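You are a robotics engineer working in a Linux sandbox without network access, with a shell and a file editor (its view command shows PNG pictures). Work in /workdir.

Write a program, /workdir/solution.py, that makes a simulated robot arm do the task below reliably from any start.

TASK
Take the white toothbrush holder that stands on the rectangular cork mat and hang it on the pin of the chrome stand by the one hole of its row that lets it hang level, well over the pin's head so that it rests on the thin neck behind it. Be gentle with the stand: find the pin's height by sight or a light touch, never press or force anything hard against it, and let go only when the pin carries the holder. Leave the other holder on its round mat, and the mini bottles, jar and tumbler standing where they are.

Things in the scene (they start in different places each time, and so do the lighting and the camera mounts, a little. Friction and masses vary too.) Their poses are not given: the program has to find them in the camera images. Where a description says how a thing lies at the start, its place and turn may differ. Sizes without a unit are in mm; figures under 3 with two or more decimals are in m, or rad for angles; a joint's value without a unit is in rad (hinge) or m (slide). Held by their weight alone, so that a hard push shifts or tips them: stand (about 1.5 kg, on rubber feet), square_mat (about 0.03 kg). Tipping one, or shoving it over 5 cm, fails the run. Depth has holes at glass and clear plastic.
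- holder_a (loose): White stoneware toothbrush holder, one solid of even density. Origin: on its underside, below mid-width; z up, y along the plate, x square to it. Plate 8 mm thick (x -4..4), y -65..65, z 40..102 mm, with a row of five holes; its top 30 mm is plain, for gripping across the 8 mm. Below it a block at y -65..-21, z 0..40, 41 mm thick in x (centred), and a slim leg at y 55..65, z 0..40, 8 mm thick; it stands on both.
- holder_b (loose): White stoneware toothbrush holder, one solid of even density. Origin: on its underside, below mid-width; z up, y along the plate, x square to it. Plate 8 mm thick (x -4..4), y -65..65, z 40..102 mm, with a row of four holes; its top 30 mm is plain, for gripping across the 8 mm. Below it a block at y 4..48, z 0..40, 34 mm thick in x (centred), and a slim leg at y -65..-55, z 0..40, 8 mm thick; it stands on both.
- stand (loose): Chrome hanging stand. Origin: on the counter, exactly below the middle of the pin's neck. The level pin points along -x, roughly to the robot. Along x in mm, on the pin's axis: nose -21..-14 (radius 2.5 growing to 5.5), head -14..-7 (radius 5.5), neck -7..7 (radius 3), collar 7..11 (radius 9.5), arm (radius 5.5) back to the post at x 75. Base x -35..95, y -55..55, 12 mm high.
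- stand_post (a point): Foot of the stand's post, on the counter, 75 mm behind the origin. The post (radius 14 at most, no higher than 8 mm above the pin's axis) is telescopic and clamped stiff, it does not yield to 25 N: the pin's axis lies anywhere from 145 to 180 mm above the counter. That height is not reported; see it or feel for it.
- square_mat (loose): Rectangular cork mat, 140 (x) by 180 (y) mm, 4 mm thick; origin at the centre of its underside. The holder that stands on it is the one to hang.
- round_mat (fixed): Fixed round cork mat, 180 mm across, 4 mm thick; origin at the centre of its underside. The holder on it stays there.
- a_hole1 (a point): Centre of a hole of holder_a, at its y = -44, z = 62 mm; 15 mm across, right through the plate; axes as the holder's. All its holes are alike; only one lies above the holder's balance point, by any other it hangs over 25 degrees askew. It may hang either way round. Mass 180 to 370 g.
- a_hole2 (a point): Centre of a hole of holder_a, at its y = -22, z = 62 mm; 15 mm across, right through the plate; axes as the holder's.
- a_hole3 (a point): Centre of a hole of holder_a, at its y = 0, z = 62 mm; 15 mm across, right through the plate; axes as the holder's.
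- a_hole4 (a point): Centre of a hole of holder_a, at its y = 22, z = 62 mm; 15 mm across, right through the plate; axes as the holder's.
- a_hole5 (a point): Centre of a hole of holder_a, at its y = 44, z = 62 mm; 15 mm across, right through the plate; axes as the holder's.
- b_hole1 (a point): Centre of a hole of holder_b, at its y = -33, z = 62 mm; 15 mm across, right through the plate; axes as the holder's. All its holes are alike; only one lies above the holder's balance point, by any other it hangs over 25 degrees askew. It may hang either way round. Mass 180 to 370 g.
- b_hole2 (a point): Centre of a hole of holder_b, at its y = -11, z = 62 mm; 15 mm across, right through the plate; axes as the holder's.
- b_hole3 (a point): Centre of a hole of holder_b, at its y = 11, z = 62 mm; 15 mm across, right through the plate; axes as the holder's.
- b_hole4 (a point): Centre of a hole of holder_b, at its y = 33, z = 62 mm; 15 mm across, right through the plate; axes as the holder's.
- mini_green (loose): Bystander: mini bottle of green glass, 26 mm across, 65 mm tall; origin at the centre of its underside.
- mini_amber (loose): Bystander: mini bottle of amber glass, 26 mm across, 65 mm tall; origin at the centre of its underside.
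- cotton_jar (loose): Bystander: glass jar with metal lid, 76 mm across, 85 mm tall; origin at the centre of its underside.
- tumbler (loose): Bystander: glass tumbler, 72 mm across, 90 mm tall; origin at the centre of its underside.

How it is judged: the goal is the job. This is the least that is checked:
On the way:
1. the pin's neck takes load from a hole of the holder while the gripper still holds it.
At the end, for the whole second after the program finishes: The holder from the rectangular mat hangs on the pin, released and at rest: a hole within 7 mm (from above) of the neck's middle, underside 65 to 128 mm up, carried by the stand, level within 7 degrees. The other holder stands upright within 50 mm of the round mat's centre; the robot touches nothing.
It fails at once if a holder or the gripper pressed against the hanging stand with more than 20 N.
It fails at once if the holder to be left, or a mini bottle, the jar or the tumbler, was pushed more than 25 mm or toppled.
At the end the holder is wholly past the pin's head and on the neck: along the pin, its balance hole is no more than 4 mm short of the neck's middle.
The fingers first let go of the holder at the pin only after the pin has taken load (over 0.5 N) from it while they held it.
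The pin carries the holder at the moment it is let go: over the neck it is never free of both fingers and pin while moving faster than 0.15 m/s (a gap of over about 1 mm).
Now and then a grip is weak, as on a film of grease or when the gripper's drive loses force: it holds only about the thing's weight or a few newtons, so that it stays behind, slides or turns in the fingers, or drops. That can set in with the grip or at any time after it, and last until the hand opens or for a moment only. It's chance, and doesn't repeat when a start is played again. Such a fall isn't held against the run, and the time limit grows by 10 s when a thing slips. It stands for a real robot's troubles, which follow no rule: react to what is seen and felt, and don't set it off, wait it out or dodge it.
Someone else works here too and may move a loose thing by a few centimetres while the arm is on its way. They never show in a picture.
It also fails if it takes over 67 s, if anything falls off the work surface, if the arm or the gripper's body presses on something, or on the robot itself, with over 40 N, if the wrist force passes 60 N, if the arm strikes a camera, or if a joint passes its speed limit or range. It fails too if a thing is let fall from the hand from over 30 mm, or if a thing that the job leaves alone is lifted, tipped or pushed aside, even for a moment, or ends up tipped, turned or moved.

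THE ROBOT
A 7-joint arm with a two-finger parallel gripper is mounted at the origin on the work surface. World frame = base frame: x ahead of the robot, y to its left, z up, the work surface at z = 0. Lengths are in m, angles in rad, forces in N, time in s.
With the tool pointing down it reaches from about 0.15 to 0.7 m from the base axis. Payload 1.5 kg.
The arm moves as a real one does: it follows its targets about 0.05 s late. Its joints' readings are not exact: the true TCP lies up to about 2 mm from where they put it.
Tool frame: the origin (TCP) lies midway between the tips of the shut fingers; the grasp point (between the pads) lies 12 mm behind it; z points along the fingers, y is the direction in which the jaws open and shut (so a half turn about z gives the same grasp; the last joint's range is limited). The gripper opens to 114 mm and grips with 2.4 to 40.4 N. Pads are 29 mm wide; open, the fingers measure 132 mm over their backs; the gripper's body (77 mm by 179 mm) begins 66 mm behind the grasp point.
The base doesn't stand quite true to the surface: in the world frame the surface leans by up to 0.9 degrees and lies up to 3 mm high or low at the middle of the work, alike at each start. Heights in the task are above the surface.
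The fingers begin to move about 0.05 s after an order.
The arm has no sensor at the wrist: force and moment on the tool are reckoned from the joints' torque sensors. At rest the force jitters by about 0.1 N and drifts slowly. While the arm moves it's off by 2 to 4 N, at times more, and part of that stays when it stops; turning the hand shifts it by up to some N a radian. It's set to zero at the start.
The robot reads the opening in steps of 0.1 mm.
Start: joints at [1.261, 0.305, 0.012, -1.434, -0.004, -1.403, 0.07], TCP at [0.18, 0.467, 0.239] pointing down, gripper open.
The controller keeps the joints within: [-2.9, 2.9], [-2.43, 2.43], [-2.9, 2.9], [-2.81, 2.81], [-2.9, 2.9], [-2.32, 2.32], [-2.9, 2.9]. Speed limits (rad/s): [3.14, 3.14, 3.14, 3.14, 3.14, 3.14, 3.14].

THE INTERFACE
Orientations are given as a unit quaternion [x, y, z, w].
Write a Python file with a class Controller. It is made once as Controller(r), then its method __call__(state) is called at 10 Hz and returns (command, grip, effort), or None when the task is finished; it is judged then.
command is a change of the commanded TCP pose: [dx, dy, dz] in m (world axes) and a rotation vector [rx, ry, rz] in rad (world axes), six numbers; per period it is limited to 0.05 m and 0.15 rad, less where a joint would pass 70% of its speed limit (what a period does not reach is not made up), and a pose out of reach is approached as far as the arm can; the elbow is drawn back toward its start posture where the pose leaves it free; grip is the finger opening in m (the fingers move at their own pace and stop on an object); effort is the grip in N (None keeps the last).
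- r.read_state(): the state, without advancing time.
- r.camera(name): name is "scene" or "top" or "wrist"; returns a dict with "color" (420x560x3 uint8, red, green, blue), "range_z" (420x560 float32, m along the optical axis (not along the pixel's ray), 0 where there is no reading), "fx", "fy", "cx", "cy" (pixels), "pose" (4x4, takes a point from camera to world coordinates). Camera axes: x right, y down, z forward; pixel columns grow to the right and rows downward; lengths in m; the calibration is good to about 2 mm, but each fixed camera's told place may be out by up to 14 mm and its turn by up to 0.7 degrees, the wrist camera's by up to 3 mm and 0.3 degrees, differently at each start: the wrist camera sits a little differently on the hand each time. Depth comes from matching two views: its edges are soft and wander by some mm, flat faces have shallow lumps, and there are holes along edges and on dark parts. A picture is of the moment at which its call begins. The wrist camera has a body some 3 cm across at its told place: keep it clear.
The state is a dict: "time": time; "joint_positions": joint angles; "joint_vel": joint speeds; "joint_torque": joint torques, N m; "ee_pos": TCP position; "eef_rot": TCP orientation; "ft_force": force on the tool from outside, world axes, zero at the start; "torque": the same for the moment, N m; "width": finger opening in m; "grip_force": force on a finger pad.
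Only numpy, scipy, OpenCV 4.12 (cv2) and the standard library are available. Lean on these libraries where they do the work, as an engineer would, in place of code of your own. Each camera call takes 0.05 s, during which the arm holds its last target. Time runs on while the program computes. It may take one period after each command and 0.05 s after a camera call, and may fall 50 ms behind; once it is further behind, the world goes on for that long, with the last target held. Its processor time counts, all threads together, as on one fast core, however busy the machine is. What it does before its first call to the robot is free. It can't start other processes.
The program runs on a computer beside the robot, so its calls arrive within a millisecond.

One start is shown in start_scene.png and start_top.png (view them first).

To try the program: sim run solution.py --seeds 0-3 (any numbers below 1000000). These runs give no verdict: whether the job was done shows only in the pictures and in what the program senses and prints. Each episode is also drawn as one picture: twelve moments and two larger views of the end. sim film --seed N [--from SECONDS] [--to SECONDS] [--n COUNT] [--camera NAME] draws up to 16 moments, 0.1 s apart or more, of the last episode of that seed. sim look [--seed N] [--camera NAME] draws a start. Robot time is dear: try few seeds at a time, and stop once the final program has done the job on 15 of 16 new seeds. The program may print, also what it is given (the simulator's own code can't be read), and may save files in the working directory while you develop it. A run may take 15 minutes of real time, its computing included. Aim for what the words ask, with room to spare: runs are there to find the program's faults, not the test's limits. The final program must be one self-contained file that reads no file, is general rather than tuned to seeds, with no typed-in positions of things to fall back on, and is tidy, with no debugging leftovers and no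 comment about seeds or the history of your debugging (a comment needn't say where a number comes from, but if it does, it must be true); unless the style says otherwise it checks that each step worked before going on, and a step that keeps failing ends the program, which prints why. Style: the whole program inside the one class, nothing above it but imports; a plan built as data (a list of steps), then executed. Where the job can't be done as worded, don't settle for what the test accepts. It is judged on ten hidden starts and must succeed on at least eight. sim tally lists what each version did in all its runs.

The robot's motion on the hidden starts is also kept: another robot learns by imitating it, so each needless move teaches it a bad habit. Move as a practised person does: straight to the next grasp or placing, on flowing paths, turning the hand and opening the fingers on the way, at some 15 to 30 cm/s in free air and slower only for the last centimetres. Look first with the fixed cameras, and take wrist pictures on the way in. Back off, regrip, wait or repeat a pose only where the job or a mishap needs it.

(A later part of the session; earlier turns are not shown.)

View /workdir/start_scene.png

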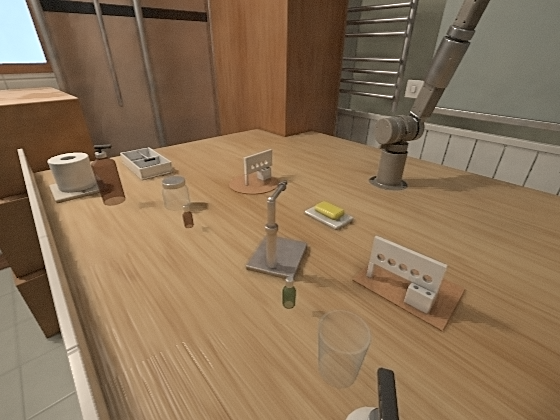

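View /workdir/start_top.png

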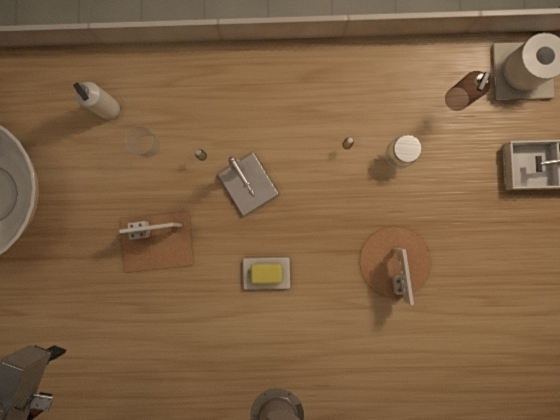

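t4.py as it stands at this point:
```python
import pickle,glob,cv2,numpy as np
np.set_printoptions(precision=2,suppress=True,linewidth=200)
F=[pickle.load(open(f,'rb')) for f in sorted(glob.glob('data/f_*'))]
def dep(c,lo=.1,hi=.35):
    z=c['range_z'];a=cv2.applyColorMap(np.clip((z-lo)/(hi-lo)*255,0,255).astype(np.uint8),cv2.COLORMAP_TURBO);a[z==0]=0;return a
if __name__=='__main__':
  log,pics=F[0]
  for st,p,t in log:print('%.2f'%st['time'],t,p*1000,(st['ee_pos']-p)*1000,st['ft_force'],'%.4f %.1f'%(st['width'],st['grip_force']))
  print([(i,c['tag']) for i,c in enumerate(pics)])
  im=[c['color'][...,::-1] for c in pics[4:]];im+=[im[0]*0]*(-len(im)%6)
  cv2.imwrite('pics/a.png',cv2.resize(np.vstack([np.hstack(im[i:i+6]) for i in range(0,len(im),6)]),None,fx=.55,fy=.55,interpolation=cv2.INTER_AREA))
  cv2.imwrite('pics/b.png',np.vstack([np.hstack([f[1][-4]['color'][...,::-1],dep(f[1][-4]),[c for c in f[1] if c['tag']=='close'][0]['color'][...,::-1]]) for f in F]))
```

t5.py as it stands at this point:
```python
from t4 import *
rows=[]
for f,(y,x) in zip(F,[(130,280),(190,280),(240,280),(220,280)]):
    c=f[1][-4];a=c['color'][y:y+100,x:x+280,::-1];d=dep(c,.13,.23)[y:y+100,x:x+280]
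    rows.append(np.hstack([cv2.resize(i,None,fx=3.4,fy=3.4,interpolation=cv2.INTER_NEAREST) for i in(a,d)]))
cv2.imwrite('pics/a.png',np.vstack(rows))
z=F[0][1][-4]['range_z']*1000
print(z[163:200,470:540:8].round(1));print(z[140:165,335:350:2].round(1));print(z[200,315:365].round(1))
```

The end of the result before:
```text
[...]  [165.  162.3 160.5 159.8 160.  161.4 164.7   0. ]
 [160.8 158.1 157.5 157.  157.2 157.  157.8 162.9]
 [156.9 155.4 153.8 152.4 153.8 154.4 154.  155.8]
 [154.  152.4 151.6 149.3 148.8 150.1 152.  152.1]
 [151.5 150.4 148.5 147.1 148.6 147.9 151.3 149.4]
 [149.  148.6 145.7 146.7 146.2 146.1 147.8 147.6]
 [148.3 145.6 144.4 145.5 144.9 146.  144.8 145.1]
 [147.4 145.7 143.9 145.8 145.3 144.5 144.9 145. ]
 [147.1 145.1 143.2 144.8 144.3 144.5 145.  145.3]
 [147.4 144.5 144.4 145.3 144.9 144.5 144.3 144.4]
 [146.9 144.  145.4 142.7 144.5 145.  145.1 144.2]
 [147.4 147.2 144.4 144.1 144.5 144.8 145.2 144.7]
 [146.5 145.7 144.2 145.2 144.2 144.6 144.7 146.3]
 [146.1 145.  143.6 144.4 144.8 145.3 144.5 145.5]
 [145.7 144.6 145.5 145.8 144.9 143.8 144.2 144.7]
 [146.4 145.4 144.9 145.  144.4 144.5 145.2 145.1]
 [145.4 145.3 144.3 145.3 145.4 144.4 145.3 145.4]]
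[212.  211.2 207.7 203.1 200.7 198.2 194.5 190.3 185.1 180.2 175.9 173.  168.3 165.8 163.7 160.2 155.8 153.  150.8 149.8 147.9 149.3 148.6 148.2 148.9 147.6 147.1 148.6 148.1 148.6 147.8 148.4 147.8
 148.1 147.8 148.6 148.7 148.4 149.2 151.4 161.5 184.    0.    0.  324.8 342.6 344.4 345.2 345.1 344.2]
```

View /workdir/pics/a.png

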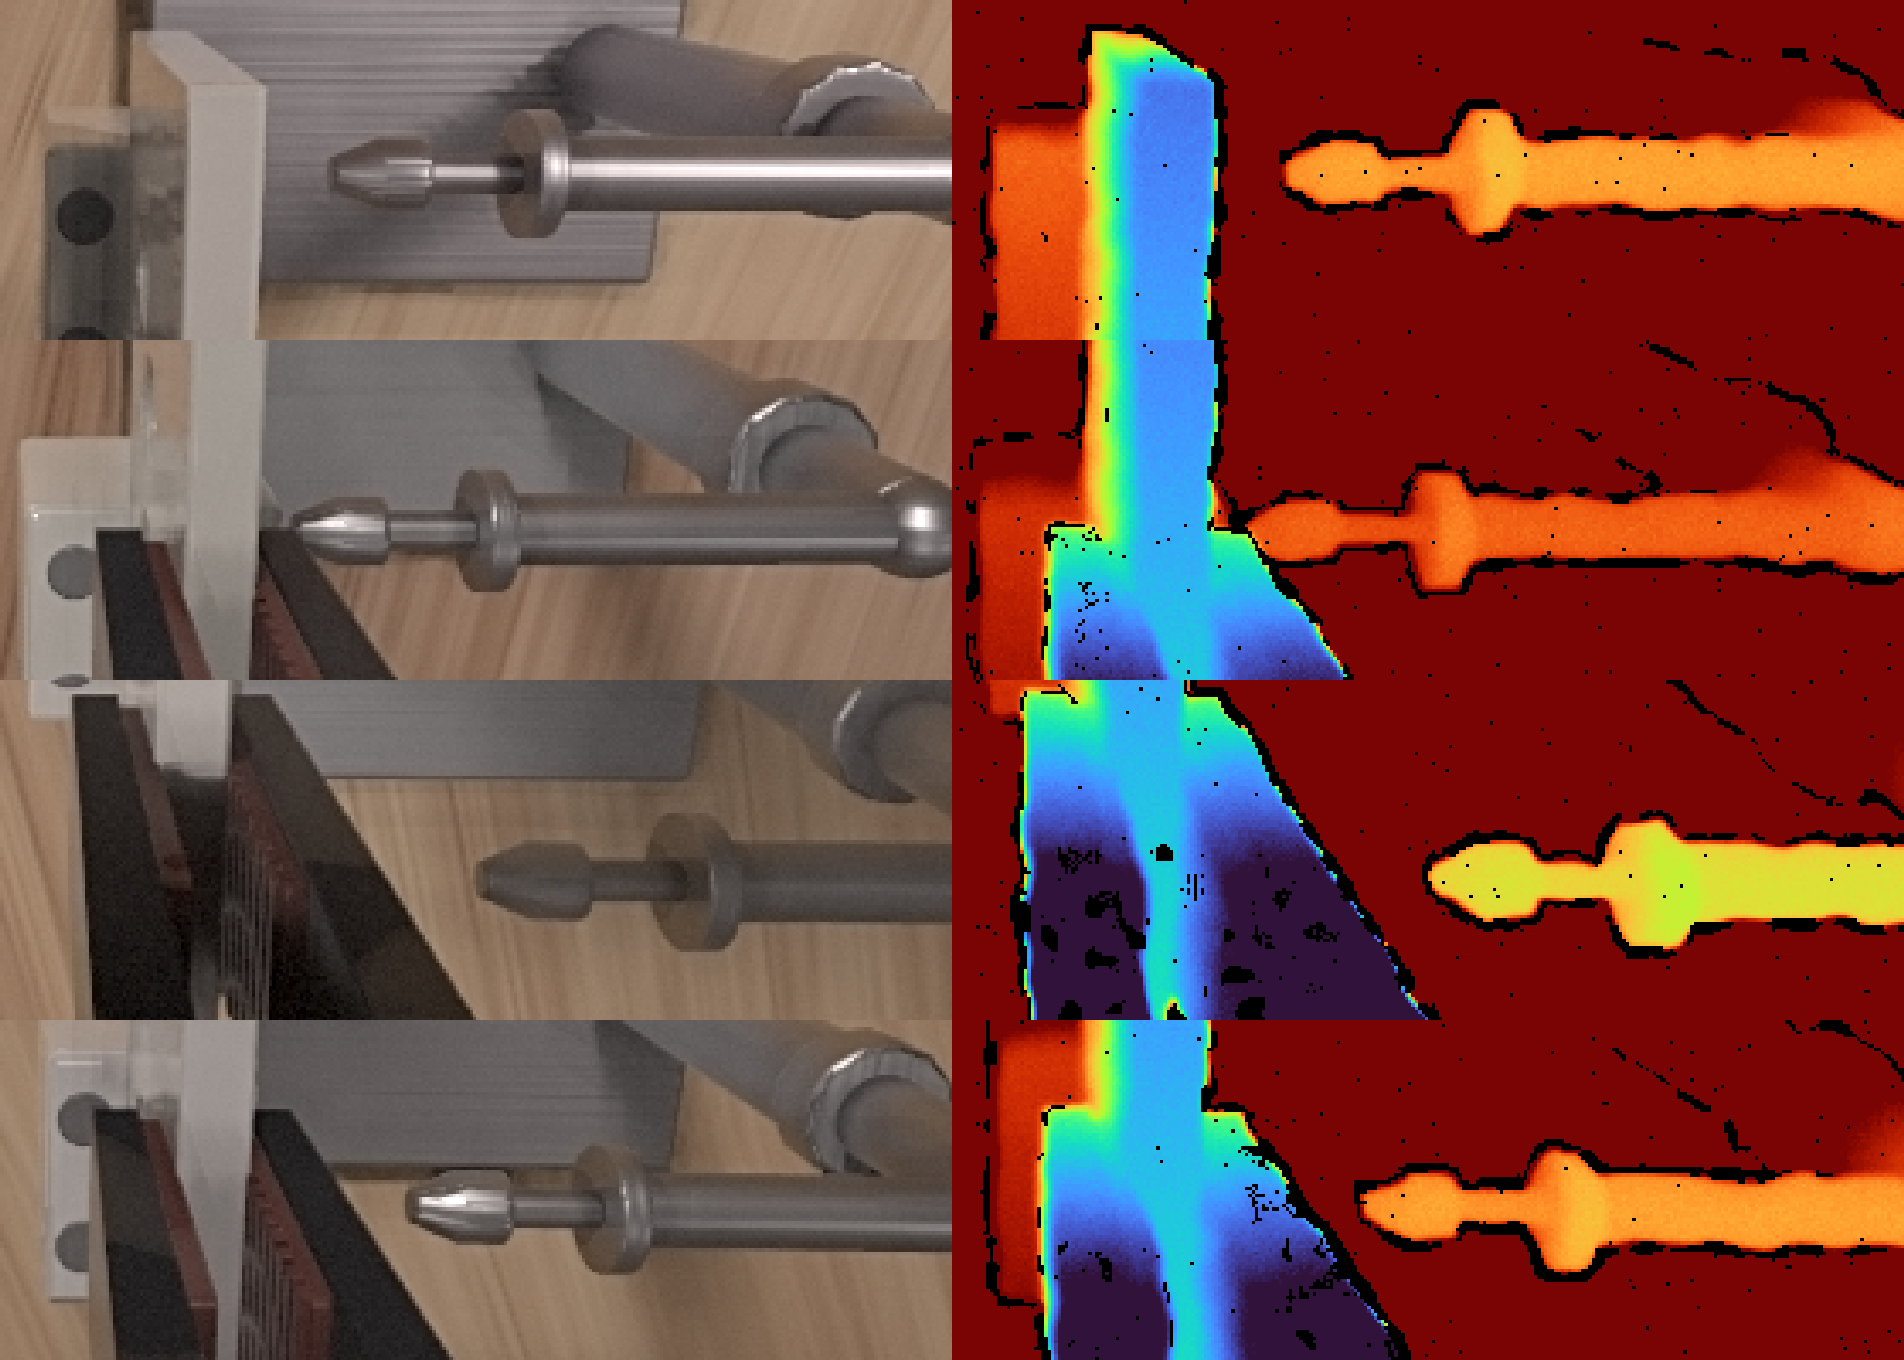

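```bash
cd /workdir; cat > solution.py <<'E'
from collections import deque
from types import SimpleNamespace

import cv2
import numpy as np
from scipy.interpolate import BSpline
from scipy.optimize import least_squares
from scipy.spatial.transform import Rotation


class Controller:
    """Hangs the holder from the rectangular mat on the stand's pin by its balance hole.

    The fixed cameras say which holder to take and roughly where things are. On the way
    in, models of the holder and of the pin are fitted to the wrist camera's pictures.
    Hole and pin are measured by that one camera, so its mounting error cancels.

    Poses are 4x4 matrices. The pin's frame is the stand's, raised to the pin's axis.
    Steps are generators that yield one command per period.
    """

    class Failed(Exception):
        """A step did not work."""

    class Slipped(Failed):
        """The holder is not firm in the fingers."""

    PERIOD = 0.1
    LAG = 0.05
    REACH = 0.8
    MAX_TRIES = 4

    # Holders: boxes as (low corner, high corner) and the y of each hole.
    PLATE = ((-0.004, -0.065, 0.040), (0.004, 0.065, 0.102))
    HOLDERS = (
        dict(block=((-0.0205, -0.065, 0), (0.0205, -0.021, 0.040)),
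             leg=((-0.004, 0.055, 0), (0.004, 0.065, 0.040)),
             holes=(-0.044, -0.022, 0, 0.022, 0.044)),
        dict(block=((-0.017, 0.004, 0), (0.017, 0.048, 0.040)),
             leg=((-0.004, -0.065, 0), (0.004, -0.055, 0.040)),
             holes=(-0.033, -0.011, 0.011, 0.033)),
    )
    HOLE_Z, HOLE_RADIUS, PLATE_TOP = 0.062, 0.0075, 0.102
    MAT_SIZE, MAT_RADIUS, MAT_TOP = (0.140, 0.180), 0.090, 0.004

    # Stand: the pin's profile as (x, radius) from the nose to the post, and the base.
    PIN = np.array([(-21, 0), (-21, 2.5), (-14, 5.5), (-7, 5.5), (-7, 3), (7, 3), (7, 9.5),
                    (11, 9.5), (11, 5.5), (75, 5.5)]) / 1000
    PIN_HEIGHTS, NECK_RADIUS = (0.145, 0.180), 0.003
    BASE_SIZE, BASE_CENTRE_X, BASE_TOP = (0.130, 0.110), 0.030, 0.012

    FINGERTIP_Z = 0.082     # on the holder: a deep grip that still clears the pin's collar
    OPENING, EFFORT = 0.05, 40.0
    FRONT, GATE = -0.09, -0.032     # along the pin: where the hole lines up, where it slows

    def __init__(self, r):
        cv2.setNumThreads(1)
        self.r = r
        self.kinds = [self._holder_model(**spec) for spec in self.HOLDERS]
        self.pin_model = SimpleNamespace(distance=self._pin_distance, edges=self._pin_edges)

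    # ------------------------------------------------------------------ geometry

    @staticmethod
    def _pose(position=(0, 0, 0), rotvec=(0, 0, 0)):
        pose = np.eye(4)
        pose[:3, :3] = Rotation.from_rotvec(rotvec).as_matrix()
        pose[:3, 3] = position
        return pose

    @staticmethod
    def _apply(pose, points):
        return np.asarray(points) @ pose[:3, :3].T + pose[:3, 3]

    @staticmethod
    def _unapply(pose, points):
        return (np.asarray(points) - pose[:3, 3]) @ pose[:3, :3]

    @staticmethod
    def _yaw(pose):
        return np.arctan2(pose[1, 0], pose[0, 0])

    def _level_pose(self, position, yaw):
        """A pose square to the counter."""
        return self._pose(position, np.cross((0, 0, 1), self.up)) @ self._pose(rotvec=(0, 0, yaw))

    # -------------------------------------------------------------------- models

    def _holder_model(self, block, leg, holes):
        boxes = np.array([self.PLATE, block, leg])
        centres, halves = boxes.mean(1), (boxes[:, 1] - boxes[:, 0]) / 2
        bore = np.pi * self.HOLE_RADIUS ** 2 * 2 * halves[0, 0]
        balance = np.average(np.r_[centres[:, 1], holes],
                             weights=np.r_[8 * halves.prod(1), [-bore] * len(holes)])
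        hole = np.array([0, min(holes, key=lambda y: abs(y - balance)), self.HOLE_Z])

        def distance(points):
            q = np.abs(points[:, None] - centres) - halves
            return (np.linalg.norm(np.maximum(q, 0), axis=2) + np.minimum(q.max(2), 0)).min(1)

        # Outlines of the top faces of plate and block, as points with tangents.
        points, tangents = [], []
        for (x0, y0, _), (x1, y1, z) in boxes[:2]:
            for y in (y0, y1):
                xs = np.arange(x0 + 0.0015, x1 - 0.001, 0.001)
                xs = xs if z == self.PLATE_TOP else xs[np.abs(xs) > 0.007]
                points += [(x, y, z) for x in xs]
                tangents += [(1, 0, 0)] * len(xs)
            for x in (x0, x1):
                ys = np.arange(y0 + 0.003, y1 - 0.002, 0.004)
                points += [(x, y, z) for y in ys]
                tangents += [(0, 1, 0)] * len(ys)
        outline = np.array(points), np.array(tangents, float)
        return SimpleNamespace(distance=distance, edges=lambda eye: outline, hole=hole,
                               boxes=boxes)

    def _pin_distance(self, points):
        flat = np.c_[points[:, 0], np.hypot(points[:, 1], points[:, 2])]
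        along = np.diff(self.PIN, axis=0)
        offset = flat[:, None] - self.PIN[:-1]
        share = np.clip((offset * along).sum(2) / (along ** 2).sum(1), 0, 1)
        gap = np.linalg.norm(offset - share[..., None] * along, axis=2).min(1)
        inside = flat[:, 1] < np.interp(flat[:, 0], *self.PIN.T, left=0)
        return np.where(inside, -gap, gap)

    def _pin_edges(self, eye):
        """The pin's silhouette as seen from eye, as points with tangents."""
        x = np.r_[-13:-7:1.0, -5:4:1.5, 8:11:1.0, 17:62:2.0] / 1000
        radius = np.tile(np.interp(x, *self.PIN.T), 2)
        side = np.repeat((1, -1), len(x))
        angle = np.arctan2(eye[2], eye[1]) + side * np.arccos(radius / np.hypot(*eye[1:]))
        points = np.c_[np.tile(x, 2), radius * np.cos(angle), radius * np.sin(angle)]
        return points, np.tile((1.0, 0, 0), (len(points), 1))

    # -------------------------------------------------------------------- vision

    def _look(self, name):
        """Takes a picture and adds world points and their heights over the counter."""
        tool = self._tool(self.r.read_state())
        view = SimpleNamespace(**self.r.camera(name), tool=tool)
        z = view.range_z
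        rows, cols = np.indices(z.shape, np.float32)
        local = cv2.merge([(cols - view.cx) / view.fx * z, (rows - view.cy) / view.fy * z, z])
        view.points = cv2.transform(local, view.pose[:3])
        view.valid = (z > 0) & (np.hypot(view.points[..., 0], view.points[..., 1]) < self.REACH)

        low = view.points[::6, ::6][view.valid[::6, ::6]]
        low = low[np.abs(low[:, 2]) < 0.04]
        terms, keep = np.c_[low[:, :2], np.ones(len(low))], np.ones(len(low), bool)
        for _ in range(5):
            view.plane = np.linalg.lstsq(terms[keep], low[keep, 2], rcond=None)[0]
            error = np.abs(low[:, 2] - terms @ view.plane)
            keep = error <= 3 * np.median(error)
        view.height = view.points @ np.float32([*-view.plane[:2], 1]) - view.plane[2]

        view.hidden = np.zeros(z.shape, bool)
        if name == "wrist":
            view.in_tool = cv2.transform(view.points, np.linalg.inv(tool)[:3])
            across, down = np.abs(view.in_tool[..., 0]), view.in_tool[..., 2]
            hand = (z > 0) & ((down < -0.05) | ((down < 0.003) & (across < 0.018)))
            view.hidden = self._grow(hand, 5)
            view.valid &= ~view.hidden
        return view

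    @staticmethod
    def _grow(mask, pixels):
        return cv2.dilate(mask.astype(np.uint8), np.ones((2 * pixels + 1,) * 2, np.uint8)) > 0

    @staticmethod
    def _thin(points, count):
        return points[np.linspace(0, len(points) - 1, min(count, len(points))).astype(int)]

    @staticmethod
    def _sample(image, pixels):
        return cv2.remap(image, pixels.astype(np.float32), None, cv2.INTER_LINEAR,
                         borderMode=cv2.BORDER_REPLICATE)

    @staticmethod
    def _raised(view, xy, height):
        """World points at a height over the counter."""
        z = xy @ view.plane[:2] + view.plane[2] + height
        return np.concatenate([xy, np.asarray(z)[..., None]], -1)

    def _project(self, view, points):
        local = self._unapply(view.pose, points)
        return local[..., :2] / local[..., 2:] * (view.fx, view.fy) + (view.cx, view.cy)

    def _bars(self, view, mask, bridge):
        """The blobs of a mask, each with its extent along and across its long axis."""
        count, labels = cv2.connectedComponents(self._grow(mask, bridge).astype(np.uint8))
        labels, points, heights = labels[mask], view.points[mask], view.height[mask]
        bars = []
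        for label in range(1, count):
            blob = points[labels == label].astype(float)
            if len(blob) < 30:
                continue
            axes = np.linalg.eigh(np.cov(blob[:, :2].T))[1].T[::-1]
            low, high = np.percentile(blob[:, :2] @ axes.T, (1, 99), axis=0)
            bars.append(SimpleNamespace(
                points=blob, centre=(low + high) / 2 @ axes, axis=axes[0],
                length=(high - low)[0], width=(high - low)[1],
                top=np.percentile(heights[labels == label], 85)))
        return bars

    @staticmethod
    def _rectangle(size):
        t, one = np.linspace(-0.85, 0.85, 12), np.ones(12)
        unit = np.r_[np.c_[one, t], np.c_[-one, t], np.c_[t, one], np.c_[t, -one]]
        return unit * size / 2, np.trunc(unit)

    @staticmethod
    def _circle(radius):
        angle = np.linspace(0, 2 * np.pi, 48, endpoint=False)
        normals = np.c_[np.cos(angle), np.sin(angle)]
        return radius * normals, normals

    def _match_outline(self, view, shape, near, height, yaws):
        """Where a flat shape's outline best follows a change of colour: score, centre, yaw."""
        cell, search, half, cap = 0.002, 32, 96, 0.04
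        ticks = np.arange(-half, half + 1) * cell
        grid = np.stack(np.meshgrid(ticks, ticks, indexing="ij"), -1) + near
        pixels = self._project(view, self._raised(view, grid, height))
        log = np.log(self._sample(view.color, pixels).astype(np.float32) + 8)
        tint = cv2.GaussianBlur(np.dstack([log.mean(2) / 4, np.diff(log, axis=2)]), (0, 0), 0.8)
        windows = np.lib.stride_tricks.sliding_window_view(tint, (2 * search + 1,) * 2, (0, 1))
        points, normals = shape
        best = (0, near, 0)
        for yaw in yaws:
            turn = self._pose(rotvec=(0, 0, yaw))[:2, :2]
            inner, outer = (np.rint((points + step * normals) @ turn.T / cell).astype(int)
                            + half - search for step in (-0.003, 0.003))
            change = np.clip(windows[tuple(inner.T)] - windows[tuple(outer.T)], -cap, cap)
            score = np.linalg.norm(change.mean(0), axis=0) / cap
            if score.max() > best[0]:
                index = np.unravel_index(score.argmax(), score.shape)
                best = (score.max(), near + (np.array(index) - search) * cell, yaw)
        return best

    def _find_edges(self, view, model, pose):
        """Pairs the model's visible edge points with the nearest colour edges."""
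        eye = self._unapply(pose, view.pose[:3, 3])
        points, tangents = model.edges(eye)
        world = self._apply(pose, points)
        pixels = self._project(view, world)
        along = self._project(view, self._apply(pose, points + 1e-4 * tangents)) - pixels
        normals = along[:, ::-1] * (1, -1) / np.linalg.norm(along, axis=1, keepdims=True)

        offsets = np.arange(-4, 4.1, 0.25)
        lines = pixels[:, None] + offsets[:, None] * normals[:, None]
        colour = self._sample(cv2.GaussianBlur(view.color.astype(np.float32), (0, 0), 0.7), lines)
        slope = np.linalg.norm(colour[:, 4:] - colour[:, :-4], axis=2)
        peak = (slope * np.exp(-(offsets[2:-2] / 3) ** 2)).argmax(1)
        index = np.arange(len(points))

        depth = self._unapply(view.pose, world)[:, 2]
        seen = self._sample(view.range_z, pixels[None])[0]
        usable = (slope[index, peak] > 5) & (peak > 0) & (peak < slope.shape[1] - 1)
        usable &= ((pixels > 5) & (pixels < np.array(view.range_z.shape[::-1]) - 6)).all(1)
        usable &= self._sample(view.hidden.astype(np.uint8), pixels[None])[0] == 0
        usable &= (seen == 0) | (seen > depth - 0.012)
        for share in (0.02, 0.05, 0.1, 0.2):
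            usable &= model.distance(points + share * (eye - points)) > -0.0002
        normals = normals * depth[:, None] / view.fx
        return points[usable], lines[index, peak + 2][usable], normals[usable]

    def _fit(self, view, model, pose, points, freedom, use_edges=False):
        """Refines a pose. freedom: how far (m, rad) it may readily move in each own axis."""
        freedom = np.array(freedom)
        free = freedom > 0
        edges = self._find_edges(view, model, pose) if use_edges else None

        def moved(x):
            change = np.zeros(6)
            change[free] = x * freedom[free]
            return pose @ self._pose(change[:3], change[3:])

        def residuals(x):
            trial = moved(x)
            parts = [x, model.distance(self._unapply(trial, points)) / 0.001]
            if edges:
                anchors, pixels, normals = edges
                miss = self._project(view, self._apply(trial, anchors)) - pixels
                parts.append((miss * normals).sum(1) / 0.0003)
            return np.concatenate(parts)

        return moved(least_squares(residuals, np.zeros(free.sum()), loss="soft_l1",
                                   ftol=1e-3, max_nfev=12).x)

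    def _agreement(self, model, pose, points):
        """The share of the points that lie on the model."""
        return np.mean(np.abs(model.distance(self._unapply(pose, points))) < 0.002)

    def _smooth(self, view):
        """Pixels well away from jumps and folds in depth, where it can be trusted."""
        z = cv2.medianBlur(view.range_z, 3)
        spread = cv2.morphologyEx(z, cv2.MORPH_GRADIENT, np.ones((5, 5), np.uint8))
        return spread < 0.005

    def _fit_holder(self, view, kind, pose, mask, freedom):
        """The holder's refined pose, or None if the masked points do not bear it out."""
        points = self._thin(view.points[mask & self._smooth(view)], 300)
        if len(points) < 60:
            return None
        pose = self._fit(view, kind, pose, points, freedom)
        for _ in range(2):
            pose = self._fit(view, kind, pose, points, freedom, use_edges=True)
        return pose if self._agreement(kind, pose, points) > 0.8 else None

    def _see_holder(self, view, near):
        """Kind and pose of the holder standing near a place, or None."""
        top = self.PLATE_TOP + self.MAT_TOP / 2
        bars = [bar for bar in self._bars(view, view.valid & (abs(view.height - top) < 0.008), 2)
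                if bar.width < 0.016 and (0.05 if self.kind else 0.12) < bar.length < 0.14
                and np.linalg.norm(bar.centre - near) < 0.1]
        if not bars:
            return None
        bar = max(bars, key=lambda bar: bar.length)
        base = np.median(bar.points[:, 2]) - self.PLATE_TOP
        middle = self._level_pose((*bar.centre, base), np.arctan2(-bar.axis[0], bar.axis[1]))
        x, y, z = cv2.split(cv2.transform(view.points, np.linalg.inv(middle)[:3]))
        mask = view.valid & (abs(x) < 0.026) & (abs(y) < 0.135 - bar.length / 2) & (z > 0.015)
        block = self._thin(view.points[mask & (abs(x) > 0.008) & (abs(z - 0.04) < 0.004)], 200)
        if len(block) < 60:
            return None

        # Either end of the plate may be hidden; the block tells the kind and the way round.
        slack = max(0.064 - bar.length / 2, 0)
        guesses = [(kind, middle @ self._pose((0, shift, 0), (0, 0, turn)))
                   for kind in ([self.kind] if self.kind else self.kinds)
                   for shift in (-slack, slack) for turn in (0, np.pi)]
        kind, pose = min(guesses, key=lambda guess: np.abs(
            guess[0].distance(self._unapply(guess[1], block))).mean())
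        pose = self._fit_holder(view, kind, pose, mask, (0.003, 0.002, 0.003, 0, 0, 0.03))
        if pose is None or self._agreement(kind, pose, block) < 0.75:
            return None
        return kind, pose

    def _see_held(self, view):
        """The holder's pose in the tool's frame, or None."""
        x, y, z = cv2.split(view.in_tool)
        mask = (view.valid & (abs(y) < 0.024) & (abs(x) < 0.11) & (z < 0.1)
                & (view.height > 0.02))
        pose = self._fit_holder(view, self.kind, view.tool @ self.held, mask,
                                (0.003, 0.002, 0.003, 0.05, 0, 0.005))
        return None if pose is None else np.linalg.inv(view.tool) @ pose

    def _see_pin(self, view):
        """The pin's pose, or None."""
        x, y, z = cv2.split(cv2.transform(view.points,
                                          np.linalg.inv(view.tool @ self.held)[:3]))
        holder = view.valid & (abs(x) < 0.009) & (abs(y) < 0.07) & (z > 0.03)
        view.hidden = view.hidden | self._grow(holder, 4)
        x, y, _ = cv2.split(cv2.transform(view.points, np.linalg.inv(self.pin)[:3]))
        low, high = self.PIN_HEIGHTS
        mask = (view.valid & ~view.hidden & (abs(x - 0.025) < 0.11) & (abs(y) < 0.07)
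                & (view.height > low - 0.005) & (view.height < high + 0.018))
        if mask.sum() < 300:
            return None
        crest = np.percentile(view.points[mask, 2], 75)
        mask &= view.points[..., 2] > crest - 0.006
        bars = [bar for bar in self._bars(view, mask, 3) if bar.length > 0.03 > bar.width]
        if not bars:
            return None
        bar = max(bars, key=lambda bar: bar.length)
        axis = bar.axis * np.sign(bar.axis @ self.pin[:2, 0])
        pose = self._level_pose((*bar.centre, crest - self.PIN[-1, 1]), np.arctan2(*axis[::-1]))

        # Slide the model along its axis until the collar and the neck fall into place.
        points = self._thin(bar.points, 300)
        local = self._unapply(pose, points)
        local[:, 1] -= np.median(local[:, 1])
        shifts = local[:, 0].min() + np.arange(-0.008, 0.026, 0.002)
        shift = min(shifts, key=lambda s: np.mean(self._pin_distance(local - (s, 0, 0)) ** 2))
        pose = pose @ self._pose((shift, 0, 0))
        points = points[local[:, 0] - shift < 0.06]
        freedom = (0.003, 0.003, 0.003, 0, 0, 0.05)
        pose = self._fit(view, self.pin_model, pose, points, freedom)
        local = self._unapply(pose, points)
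        collar = (abs(local[:, 0] - 0.009) < 0.004) & (np.hypot(*local[:, 1:].T) > 0.008)
        if collar.sum() < 8 or local[:, 0].max() < 0.02:
            return None

        # Blur spoils the depth of the flanks, so the colour edges stand in for them.
        core = view.points[mask & ~self._grow(~cv2.medianBlur(mask.astype(np.uint8), 3).astype(bool), 5)]
        core = self._thin(core[self._unapply(pose, core)[:, 0] < 0.06], 250)
        if len(core) < 60:
            return None
        rough = pose
        for _ in range(2):
            pose = self._fit(view, self.pin_model, pose, core, (0, *freedom[1:]), use_edges=True)
        self.dbg = rough
        return pose if self._agreement(self.pin_model, pose, core) > 0.8 else None

    def _tool(self, state):
        return self._pose(state["ee_pos"], Rotation.from_quat(state["eef_rot"]).as_rotvec())
E
cat > t6.py <<'E'
from t4 import *
from solution import Controller
import time
from types import SimpleNamespace as NS
from scipy.spatial.transform import Rotation as Rot
class R:
    def read_state(s):return s.c['st']
    def camera(s,n):return {k:s.c[k] for k in('color','range_z','fx','fy','cx','cy','pose')}
def sh(T):return np.r_[T[:3,3]*1000,Rot.from_matrix(T[:3,:3]).as_euler('xyz',True)]
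for log,pics in F:
    r=R();C=Controller(r);C.up=np.array([-.003,-.006,1]);C.kind=None;C.held=None
    near=[p for s,p,t in log if t=='in'][-1][:2];e=[(s,p) for s,p,t in log if t=='near'][-1]
    T=C._tool(e[0]);C.pin=C._level_pose(T[:3,3]+T[:3,1]*.055,C._yaw(T)-np.pi/2)
    print('-----')
    for c in pics:
        if c['name']!='wrist':continue
        r.c=c;t=time.process_time();v=C._look('wrist')
        if c['tag'] in('in','down'):
            o=C._see_holder(v,near)
            if o:C.kind,H=o;print(c['tag'],C.kinds.index(C.kind) if 0 else C.kind.hole[1],sh(H),end='')
            else:print('none',end='')
        else:
            if C.held is None:C.held=np.linalg.inv(v.tool)@H;print('pred',C._apply(C.held,C.kind.hole)*1000)
            h=C._see_held(v)
            if h is None:print('NOHELD',end='')
            else:C.held=h;print(c['tag'],C._apply(h,C.kind.hole)*1000,np.degrees(h[2,1]).round(2),end='')
            p=C._see_pin(v)
            if p is not None:print('  pin',sh(p)[[0,1,2,5]],C._unapply(p,C.dbg[:3,3])*1000,end='')
        print('  %d ms'%(1000*(time.process_time()-t)))
E
OMP_NUM_THREADS=1 python3 t6.py
```

```text
-----
none  42 ms
none  26 ms
none  14 ms
none  15 ms
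none  16 ms
in 0.011 [504.85 239.99   8.93   0.35  -0.16  -1.65]  57 ms
in 0.011 [503.36 240.09   9.28   0.35  -0.15  -3.09]  52 ms
in 0.011 [504.8  240.55   9.23   0.35  -0.16  -1.43]  54 ms
down 0.011 [504.66 240.57   9.24   0.35  -0.16  -1.77]  56 ms
down 0.011 [504.97 240.2    9.14   0.35  -0.16  -1.58]  54 ms
down 0.011 [504.54 240.17   9.33   0.35  -0.16  -2.28]  51 ms
none  14 ms
none  14 ms
none  13 ms
pred [-0.8  -1.24 20.12]
close [-1.28 -0.44 19.9 ] 0.06  44 ms
lift [-1.37 -0.62 19.94] 0.12  46 ms
lift [-1.26  0.01 19.92] 0.08  50 ms
lift [-1.11  0.18 20.01] -0.12  48 ms
lift [-1.13  0.34 20.11] -0.16  54 ms
carry [-1.08  0.23 20.1 ] -0.18  45 ms
carry [-1.23  0.36 19.94] 0.05  42 ms
carry [-1.08  0.09 20.12] -0.16  32 ms
carry [-1.09  0.07 19.98] -0.16  42 ms
carry [-1.04  0.04 20.02] -0.17  pin [592.79  48.33 149.05  18.15] [ 0.02  0.89 -0.28]  99 ms
carry [-1.13 -0.1  20.03] -0.13  pin [593.6   48.78 148.84  17.93] [ 0.01  0.92 -0.22]  92 ms
carry [-1.05 -0.14 20.03] -0.12  pin [593.29  48.79 148.86  18.04] [ 0.    0.45 -0.28]  90 ms
carry [-0.97  0.05 20.1 ] -0.24  pin [593.33  48.9  148.97  17.81] [ 0.   -0.03 -0.11]  89 ms
carry [-1.09  0.1  20.01] -0.08  pin [593.81  49.07 148.81  18.15] [ 0.   -0.02  0.06]  92 ms
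near [-1.    0.13 20.02] -0.18  pin [593.46  48.82 148.9   18.35] [ 0.    0.38 -0.11]  94 ms
near [-1.08 -0.04 20.1 ] -0.11  pin [593.33  49.06 149.01  17.68] [ 0.    0.   -0.07]  89 ms
near [-1.04 -0.11 20.06] -0.14  pin [593.67  48.98 149.09  17.82] [-0.    0.07 -0.03]  99 ms
near [-1.02 -0.01 20.14] -0.23  pin [593.53  48.94 149.09  17.82] [-0.    0.26  0.  ]  101 ms
near [-1.04 -0.03 20.02] -0.13  pin [593.8   48.89 149.12  18.21] [ 0.    0.25 -0.05]  99 ms
slow [-1.01 -0.05 20.13] -0.23  pin [593.57  49.07 149.09  17.7 ] [ 0.01  0.38 -0.07]  98 ms
-----
none  12 ms
none  12 ms
in -0.022 [411.62 342.66   7.24   0.36  -0.14  -4.79]  67 ms
none  21 ms
in -0.022 [411.63 342.97   7.88   0.36  -0.14  -4.74]  58 ms
in -0.022 [411.69 343.3    8.17   0.36  -0.14  -4.71]  46 ms
in -0.022 [411.6  343.32   8.39   0.36  -0.14  -4.45]  54 ms
in -0.022 [411.4  343.21   8.53   0.36  -0.14  -4.45]  66 ms
down -0.022 [411.36 343.38   8.49   0.36  -0.15  -4.38]  62 ms
down -0.022 [411.8  343.46   8.48   0.36  -0.14  -4.65]  40 ms
down -0.022 [410.77 343.8    8.58   0.35  -0.15  -3.04]  57 ms
down -0.022 [412.27 343.62   8.59   0.36  -0.14  -4.51]  54 ms
down -0.022 [412.26 343.54   8.64   0.36  -0.14  -4.72]  53 ms
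down -0.022 [412.23 343.61   8.66   0.36  -0.14  -4.63]  62 ms
pred [-0.29 -1.58 20.03]
close [-0.48  0.92 20.02] -0.25  59 ms
lift [-0.74  1.1  20.06] -0.19  54 ms
lift [-0.69  1.14 20.01] -0.17  54 ms
lift [-0.54  1.19 20.22] -0.37  53 ms
lift [-0.36  1.13 20.03] -0.18  58 ms
carry [-0.6   1.13 20.17] -0.34  59 ms
carry [-0.71  1.16 20.11] -0.19  46 ms
carry [-0.64  1.17 20.12] -0.29  49 ms
carry [-0.9   1.08 19.91] -0.01  55 ms
carry [-0.95  1.16 19.96] -0.12  53 ms
carry [-0.83  1.18 19.92] -0.09  pin [527.93 -17.22 147.52  10.4 ] [ 0.01  0.54 -0.26]  98 ms
carry [-0.86  1.17 19.97] -0.11  pin [528.22 -16.86 147.53  10.41] [-0.    0.17 -0.22]  102 ms
carry [-0.89  1.16 19.91] -0.07  pin [527.13 -16.71 147.61  10.13] [ 0.   -0.04 -0.19]  92 ms
carry [-1.2   1.26 19.83] 0.03  pin [527.33 -16.63 147.63  10.12] [-0.    0.01 -0.23]  97 ms
near [-0.99  1.23 19.81] -0.02  pin [527.58 -16.67 147.65   9.96] [ 0.    0.31 -0.14]  98 ms
near [-1.02  1.2  19.89] -0.06  pin [527.94 -16.53 147.76   9.88] [-0.    0.07 -0.19]  103 ms
near [-1.02  1.22 19.87] -0.06  97 ms
near [-0.98  1.15 19.88] -0.05  pin [527.94 -16.73 147.93  10.46] [ 0.    0.08 -0.07]  93 ms
near [-1.06  1.17 19.8 ] -0.03  pin [528.14 -16.57 148.09  10.23] [ 0.    0.33 -0.22]  101 ms
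slow [-1.2   1.24 20.  ] -0.14  pin [528.25 -16.82 147.85  10.55] [ 0.    0.42 -0.1 ]  102 ms
-----
none  13 ms
none  14 ms
none  14 ms
none  14 ms
none  12 ms
none  15 ms
in 0.011 [ 397.12 -361.19    1.8     0.32   -0.22    7.56]  48 ms
in 0.011 [ 397.26 -361.19    1.98    0.32   -0.22    7.55]  60 ms
down 0.011 [ 397.03 -361.3     2.07    0.32   -0.22    7.68]  55 ms
down 0.011 [ 397.01 -361.03    2.08    0.32   -0.22    7.66]  56 ms
down 0.011 [ 397.33 -361.55    2.19    0.32   -0.22    7.74]  59 ms
none  17 ms
none  15 ms
none  14 ms
pred [-0.63 -2.14 20.4 ]
close [-0.99 -1.87 20.34] -0.52  55 ms
lift [-0.9  -1.98 20.38] -0.49  47 ms
lift [-0.95 -2.02 20.3 ] -0.42  55 ms
lift [-1.2  -1.81 20.21] -0.11  64 ms
lift [-1.1  -1.72 20.24] -0.34  50 ms
carry [-0.89 -1.84 20.27] -0.47  54 ms
carry [-1.12 -2.03 20.22] -0.3  47 ms
carry [-0.82 -2.18 20.38] -0.6  51 ms
carry [-1.1  -2.12 20.15] -0.41  57 ms
carry [-0.66 -1.82 20.35] -0.7  67 ms
carry [-0.83 -1.79 20.27] -0.55  76 ms
carry [-1.24 -1.89 20.12] -0.08  pin [608.94  60.77 173.87 -14.59] [-0.    0.11 -0.18]  96 ms
carry [-1.5  -1.74 20.11] -0.09  pin [608.77  60.82 173.95 -14.66] [ 0.   -0.08 -0.02]  96 ms
carry [-1.49 -1.78 20.06] 0.02  pin [608.79  60.75 173.91 -14.9 ] [ 0.    0.   -0.08]  100 ms
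near [-1.44 -1.74 20.24] -0.11  pin [609.12  60.74 174.08 -14.96] [ 0.   -0.15 -0.27]  94 ms
near [-1.48 -1.67 20.07] 0.13  pin [608.55  60.75 174.04 -14.56] [-0.    0.05 -0.13]  101 ms
near [-1.46 -1.74 19.99] 0.18  pin [608.59  60.75 174.22 -14.72] [-0.    0.15 -0.06]  102 ms
near [-1.51 -1.79 20.16] -0.02  pin [608.84  60.79 174.24 -14.7 ] [ 0.   0.2 -0.1]  99 ms
near [-1.52 -1.83 20.21] -0.05  pin [608.76  60.69 174.15 -14.47] [0.   0.14 0.02]  105 ms
slow [-1.23 -1.73 20.14] -0.08  60 ms
-----
none  17 ms
none  15 ms
none  15 ms
none  16 ms
in 0.011 [315.71 348.01   8.03  -0.38   0.01 155.13]  54 ms
in 0.011 [315.36 347.79   7.91  -0.38   0.01 155.09]  56 ms
in 0.011 [315.39 348.2    7.87  -0.38   0.01 155.09]  57 ms
in 0.011 [315.15 348.06   7.88  -0.38   0.01 155.  ]  48 ms
down 0.011 [315.15 348.     7.93  -0.38   0.01 155.1 ]  57 ms
down 0.011 [315.25 348.29   7.87  -0.38   0.01 155.08]  62 ms
down 0.011 [315.17 348.19   7.8   -0.38   0.01 155.09]  59 ms
none  16 ms
down 0.011 [315.06 347.93   7.71  -0.38   0.01 155.09]  53 ms
down 0.011 [315.09 347.85   7.71  -0.38   0.01 155.18]  55 ms
pred [-2.2  -1.19 20.83]
close [-2.17  0.51 20.64] 0.03  54 ms
lift [-2.3   0.48 20.64] -0.06  51 ms
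lift [-2.27  0.63 20.72] -0.08  51 ms
lift [-2.63  1.65 20.47] -0.36  52 ms
lift [-2.54  1.82 20.55] -0.31  49 ms
carry [-2.61  1.91 20.61] -0.08  48 ms
carry [-2.53  2.03 20.52] -0.23  45 ms
carry [-2.5   1.9  20.54] -0.24  50 ms
carry [-2.44  2.   20.62] -0.16  50 ms
carry [-2.48  1.9  20.6 ] -0.15  45 ms
carry [-2.51  1.89 20.68] -0.25  53 ms
carry [-2.43  1.83 20.65] -0.23  pin [645.35  67.39 161.05 -23.45] [ 0.   -0.2  -0.35]  95 ms
carry [-2.29  1.96 20.7 ] -0.16  pin [645.58  67.39 160.97 -23.14] [-0.    0.35 -0.35]  96 ms
carry [-2.7   1.98 20.81] -0.01  pin [646.07  67.3  160.8  -22.94] [-0.    0.12 -0.16]  92 ms
near [-2.41  1.95 20.67] -0.26  pin [645.88  67.48 160.82 -22.97] [ 0.   -0.18 -0.23]  95 ms
near [-2.31  1.92 20.78] -0.19  pin [645.58  67.88 160.74 -23.21] [ 0.   -0.05 -0.25]  91 ms
near [-2.31  1.98 20.8 ] -0.14  pin [645.64  68.02 160.79 -23.28] [ 0.   -0.07 -0.18]  91 ms
near [-2.1   1.85 20.92] 0.04  pin [662.68  58.62 160.75 -22.91] [ 0.   -0.15 -0.12]  101 ms
near [-2.2   1.84 20.85] 0.05  pin [662.54  58.64 160.82 -22.96] [ 0.   -0.19 -0.02]  94 ms
slow [-2.23  1.8  20.9 ] 0.06  pin [662.18  58.68 160.72 -23.04] [-0.    0.09 -0.11]  90 ms
```

```bash
cd /workdir; cat > t7.py <<'E'
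exec(open('t6.py').read().split('for log,pics')[0].replace('from solution import Controller','from solution import Controller as C0'))
tiles=[]
class Controller(C0):
    def _find_edges(s,view,model,pose):
        o=super()._find_edges(view,model,pose);s.last=(view,o,model);return o
    def _fit(s,*a,**k):
        s.lp=super()._fit(*a,**k);return s.lp
    def _agreement(s,*a):
        x=super()._agreement(*a);print('agr %.2f'%x,end=' ');return x
    def _bars(s,*a):
        b=super()._bars(*a);print([(round(x.length*1e3),round(x.width*1e3)) for x in b],end='');return b
    def tile(s,w=80,h=130):
        v,(a,px,n),m=s.last;u=s._project(v,s._apply(s.lp,a));c=np.clip(((u.min(0)+u.max(0))/2).astype(int)-(w,h),0,(560-2*w,420-2*h))
        k=3;im=cv2.resize(v.color[c[1]:c[1]+2*h,c[0]:c[0]+2*w,::-1],None,fx=k,fy=k,interpolation=cv2.INTER_CUBIC)
        for P,col in((u,(0,255,0)),(px,(0,0,255))):
            for p in P:cv2.circle(im,tuple(np.rint((p-c+.5)*k-.5).astype(int).tolist()),1,col,-1)
        return im
A=[];B=[]
for j,(log,pics) in enumerate(F):
    r=R();C=Controller(r);C.up=np.array([-.003,-.006,1]);C.kind=None;C.held=None
    near=[p for s,p,t in log if t=='in'][-1][:2];e=[(s,p) for s,p,t in log if t=='near'][-1]
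    T=C._tool(e[0]);C.pin=C._level_pose(T[:3,3]+T[:3,1]*.055,C._yaw(T)-np.pi/2)
    for i,c in enumerate(pics):
        if c['name']!='wrist':continue
        r.c=c;v=C._look('wrist');print(j,i,end=' ')
        if c['tag'] in('in','down'):
            o=C._see_holder(v,near)
            if o:C.kind,H=o
            print(o is not None)
            if (j,i) in((0,7),(1,11)):A.append(C.tile())
        else:
            if C.held is None:C.held=np.linalg.inv(v.tool)@H
            C.held=C._see_held(v)
            if (j,i) in((0,30),(1,30)):A.append(C.tile())
            p=C._see_pin(v);print(p is not None)
            if (j,i) in((0,24),(0,33),(1,33),(2,33),(3,25),(3,33)):B.append(C.tile(106,30))
B=np.vstack([np.hstack(B[:3]),np.hstack(B[3:])])
cv2.imwrite('pics/a.png',np.vstack([np.hstack(A)[:,:1908],B]))
E
OMP_NUM_THREADS=1 python3 t7.py | grep -v True
```

View /workdir/pics/a.png

```text
0 1 []False
0 2 []False
0 3 []False
0 4 [(90, 3)]False
0 5 [(52, 11)]False
0 12 [(34, 9), (32, 9)]False
0 13 [(32, 8), (20, 9)]False
0 14 [(31, 9), (19, 9)]False
0 15 agr 1.00 False
0 16 agr 1.00 False
0 17 agr 1.00 False
0 18 agr 1.00 False
0 19 agr 1.00 False
0 20 agr 1.00 False
0 21 agr 1.00 False
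0 22 agr 1.00 False
0 23 agr 1.00 False
1 1 []False
1 2 []False
1 4 [(89, 13)]False
1 15 agr 1.00 False
1 16 agr 1.00 False
1 17 agr 1.00 False
1 18 agr 1.00 False
1 19 agr 1.00 False
1 20 agr 1.00 False
1 21 agr 1.00 False
1 22 agr 1.00 False
1 23 agr 1.00 False
1 24 agr 1.00 False
1 31 agr 1.00 [(94, 13), (44, 8)]agr 0.66 False
2 1 []False
2 2 []False
2 3 [(26, 7)]False
2 4 [(46, 10)]False
2 5 []False
2 6 [(57, 10)]False
2 12 [(31, 9), (36, 9)]False
2 13 [(31, 9), (22, 9)]False
2 14 [(31, 9), (18, 9)]False
2 15 agr 1.00 False
2 16 agr 1.00 False
2 17 agr 1.00 False
2 18 agr 1.00 False
2 19 agr 1.00 False
2 20 agr 1.00 False
2 21 agr 1.00 False
2 22 agr 1.00 False
2 23 agr 1.00 False
2 24 agr 1.00 False
2 25 agr 1.00 [(31, 15)]False
2 36 agr 1.00 [(20, 12), (7, 5)]False
3 1 [(67, 14)]False
3 2 [(86, 13)]False
3 3 [(73, 12)]False
3 4 [(54, 11)]False
3 12 [(48, 9), (35, 9)]False
3 15 agr 1.00 False
3 16 agr 1.00 False
3 17 agr 1.00 False
3 18 agr 1.00 False
3 19 agr 0.99 False
3 20 agr 1.00 False
3 21 agr 1.00 False
3 22 agr 1.00 False
3 23 agr 1.00 False
3 24 agr 1.00 False
3 25 agr 1.00 False
```

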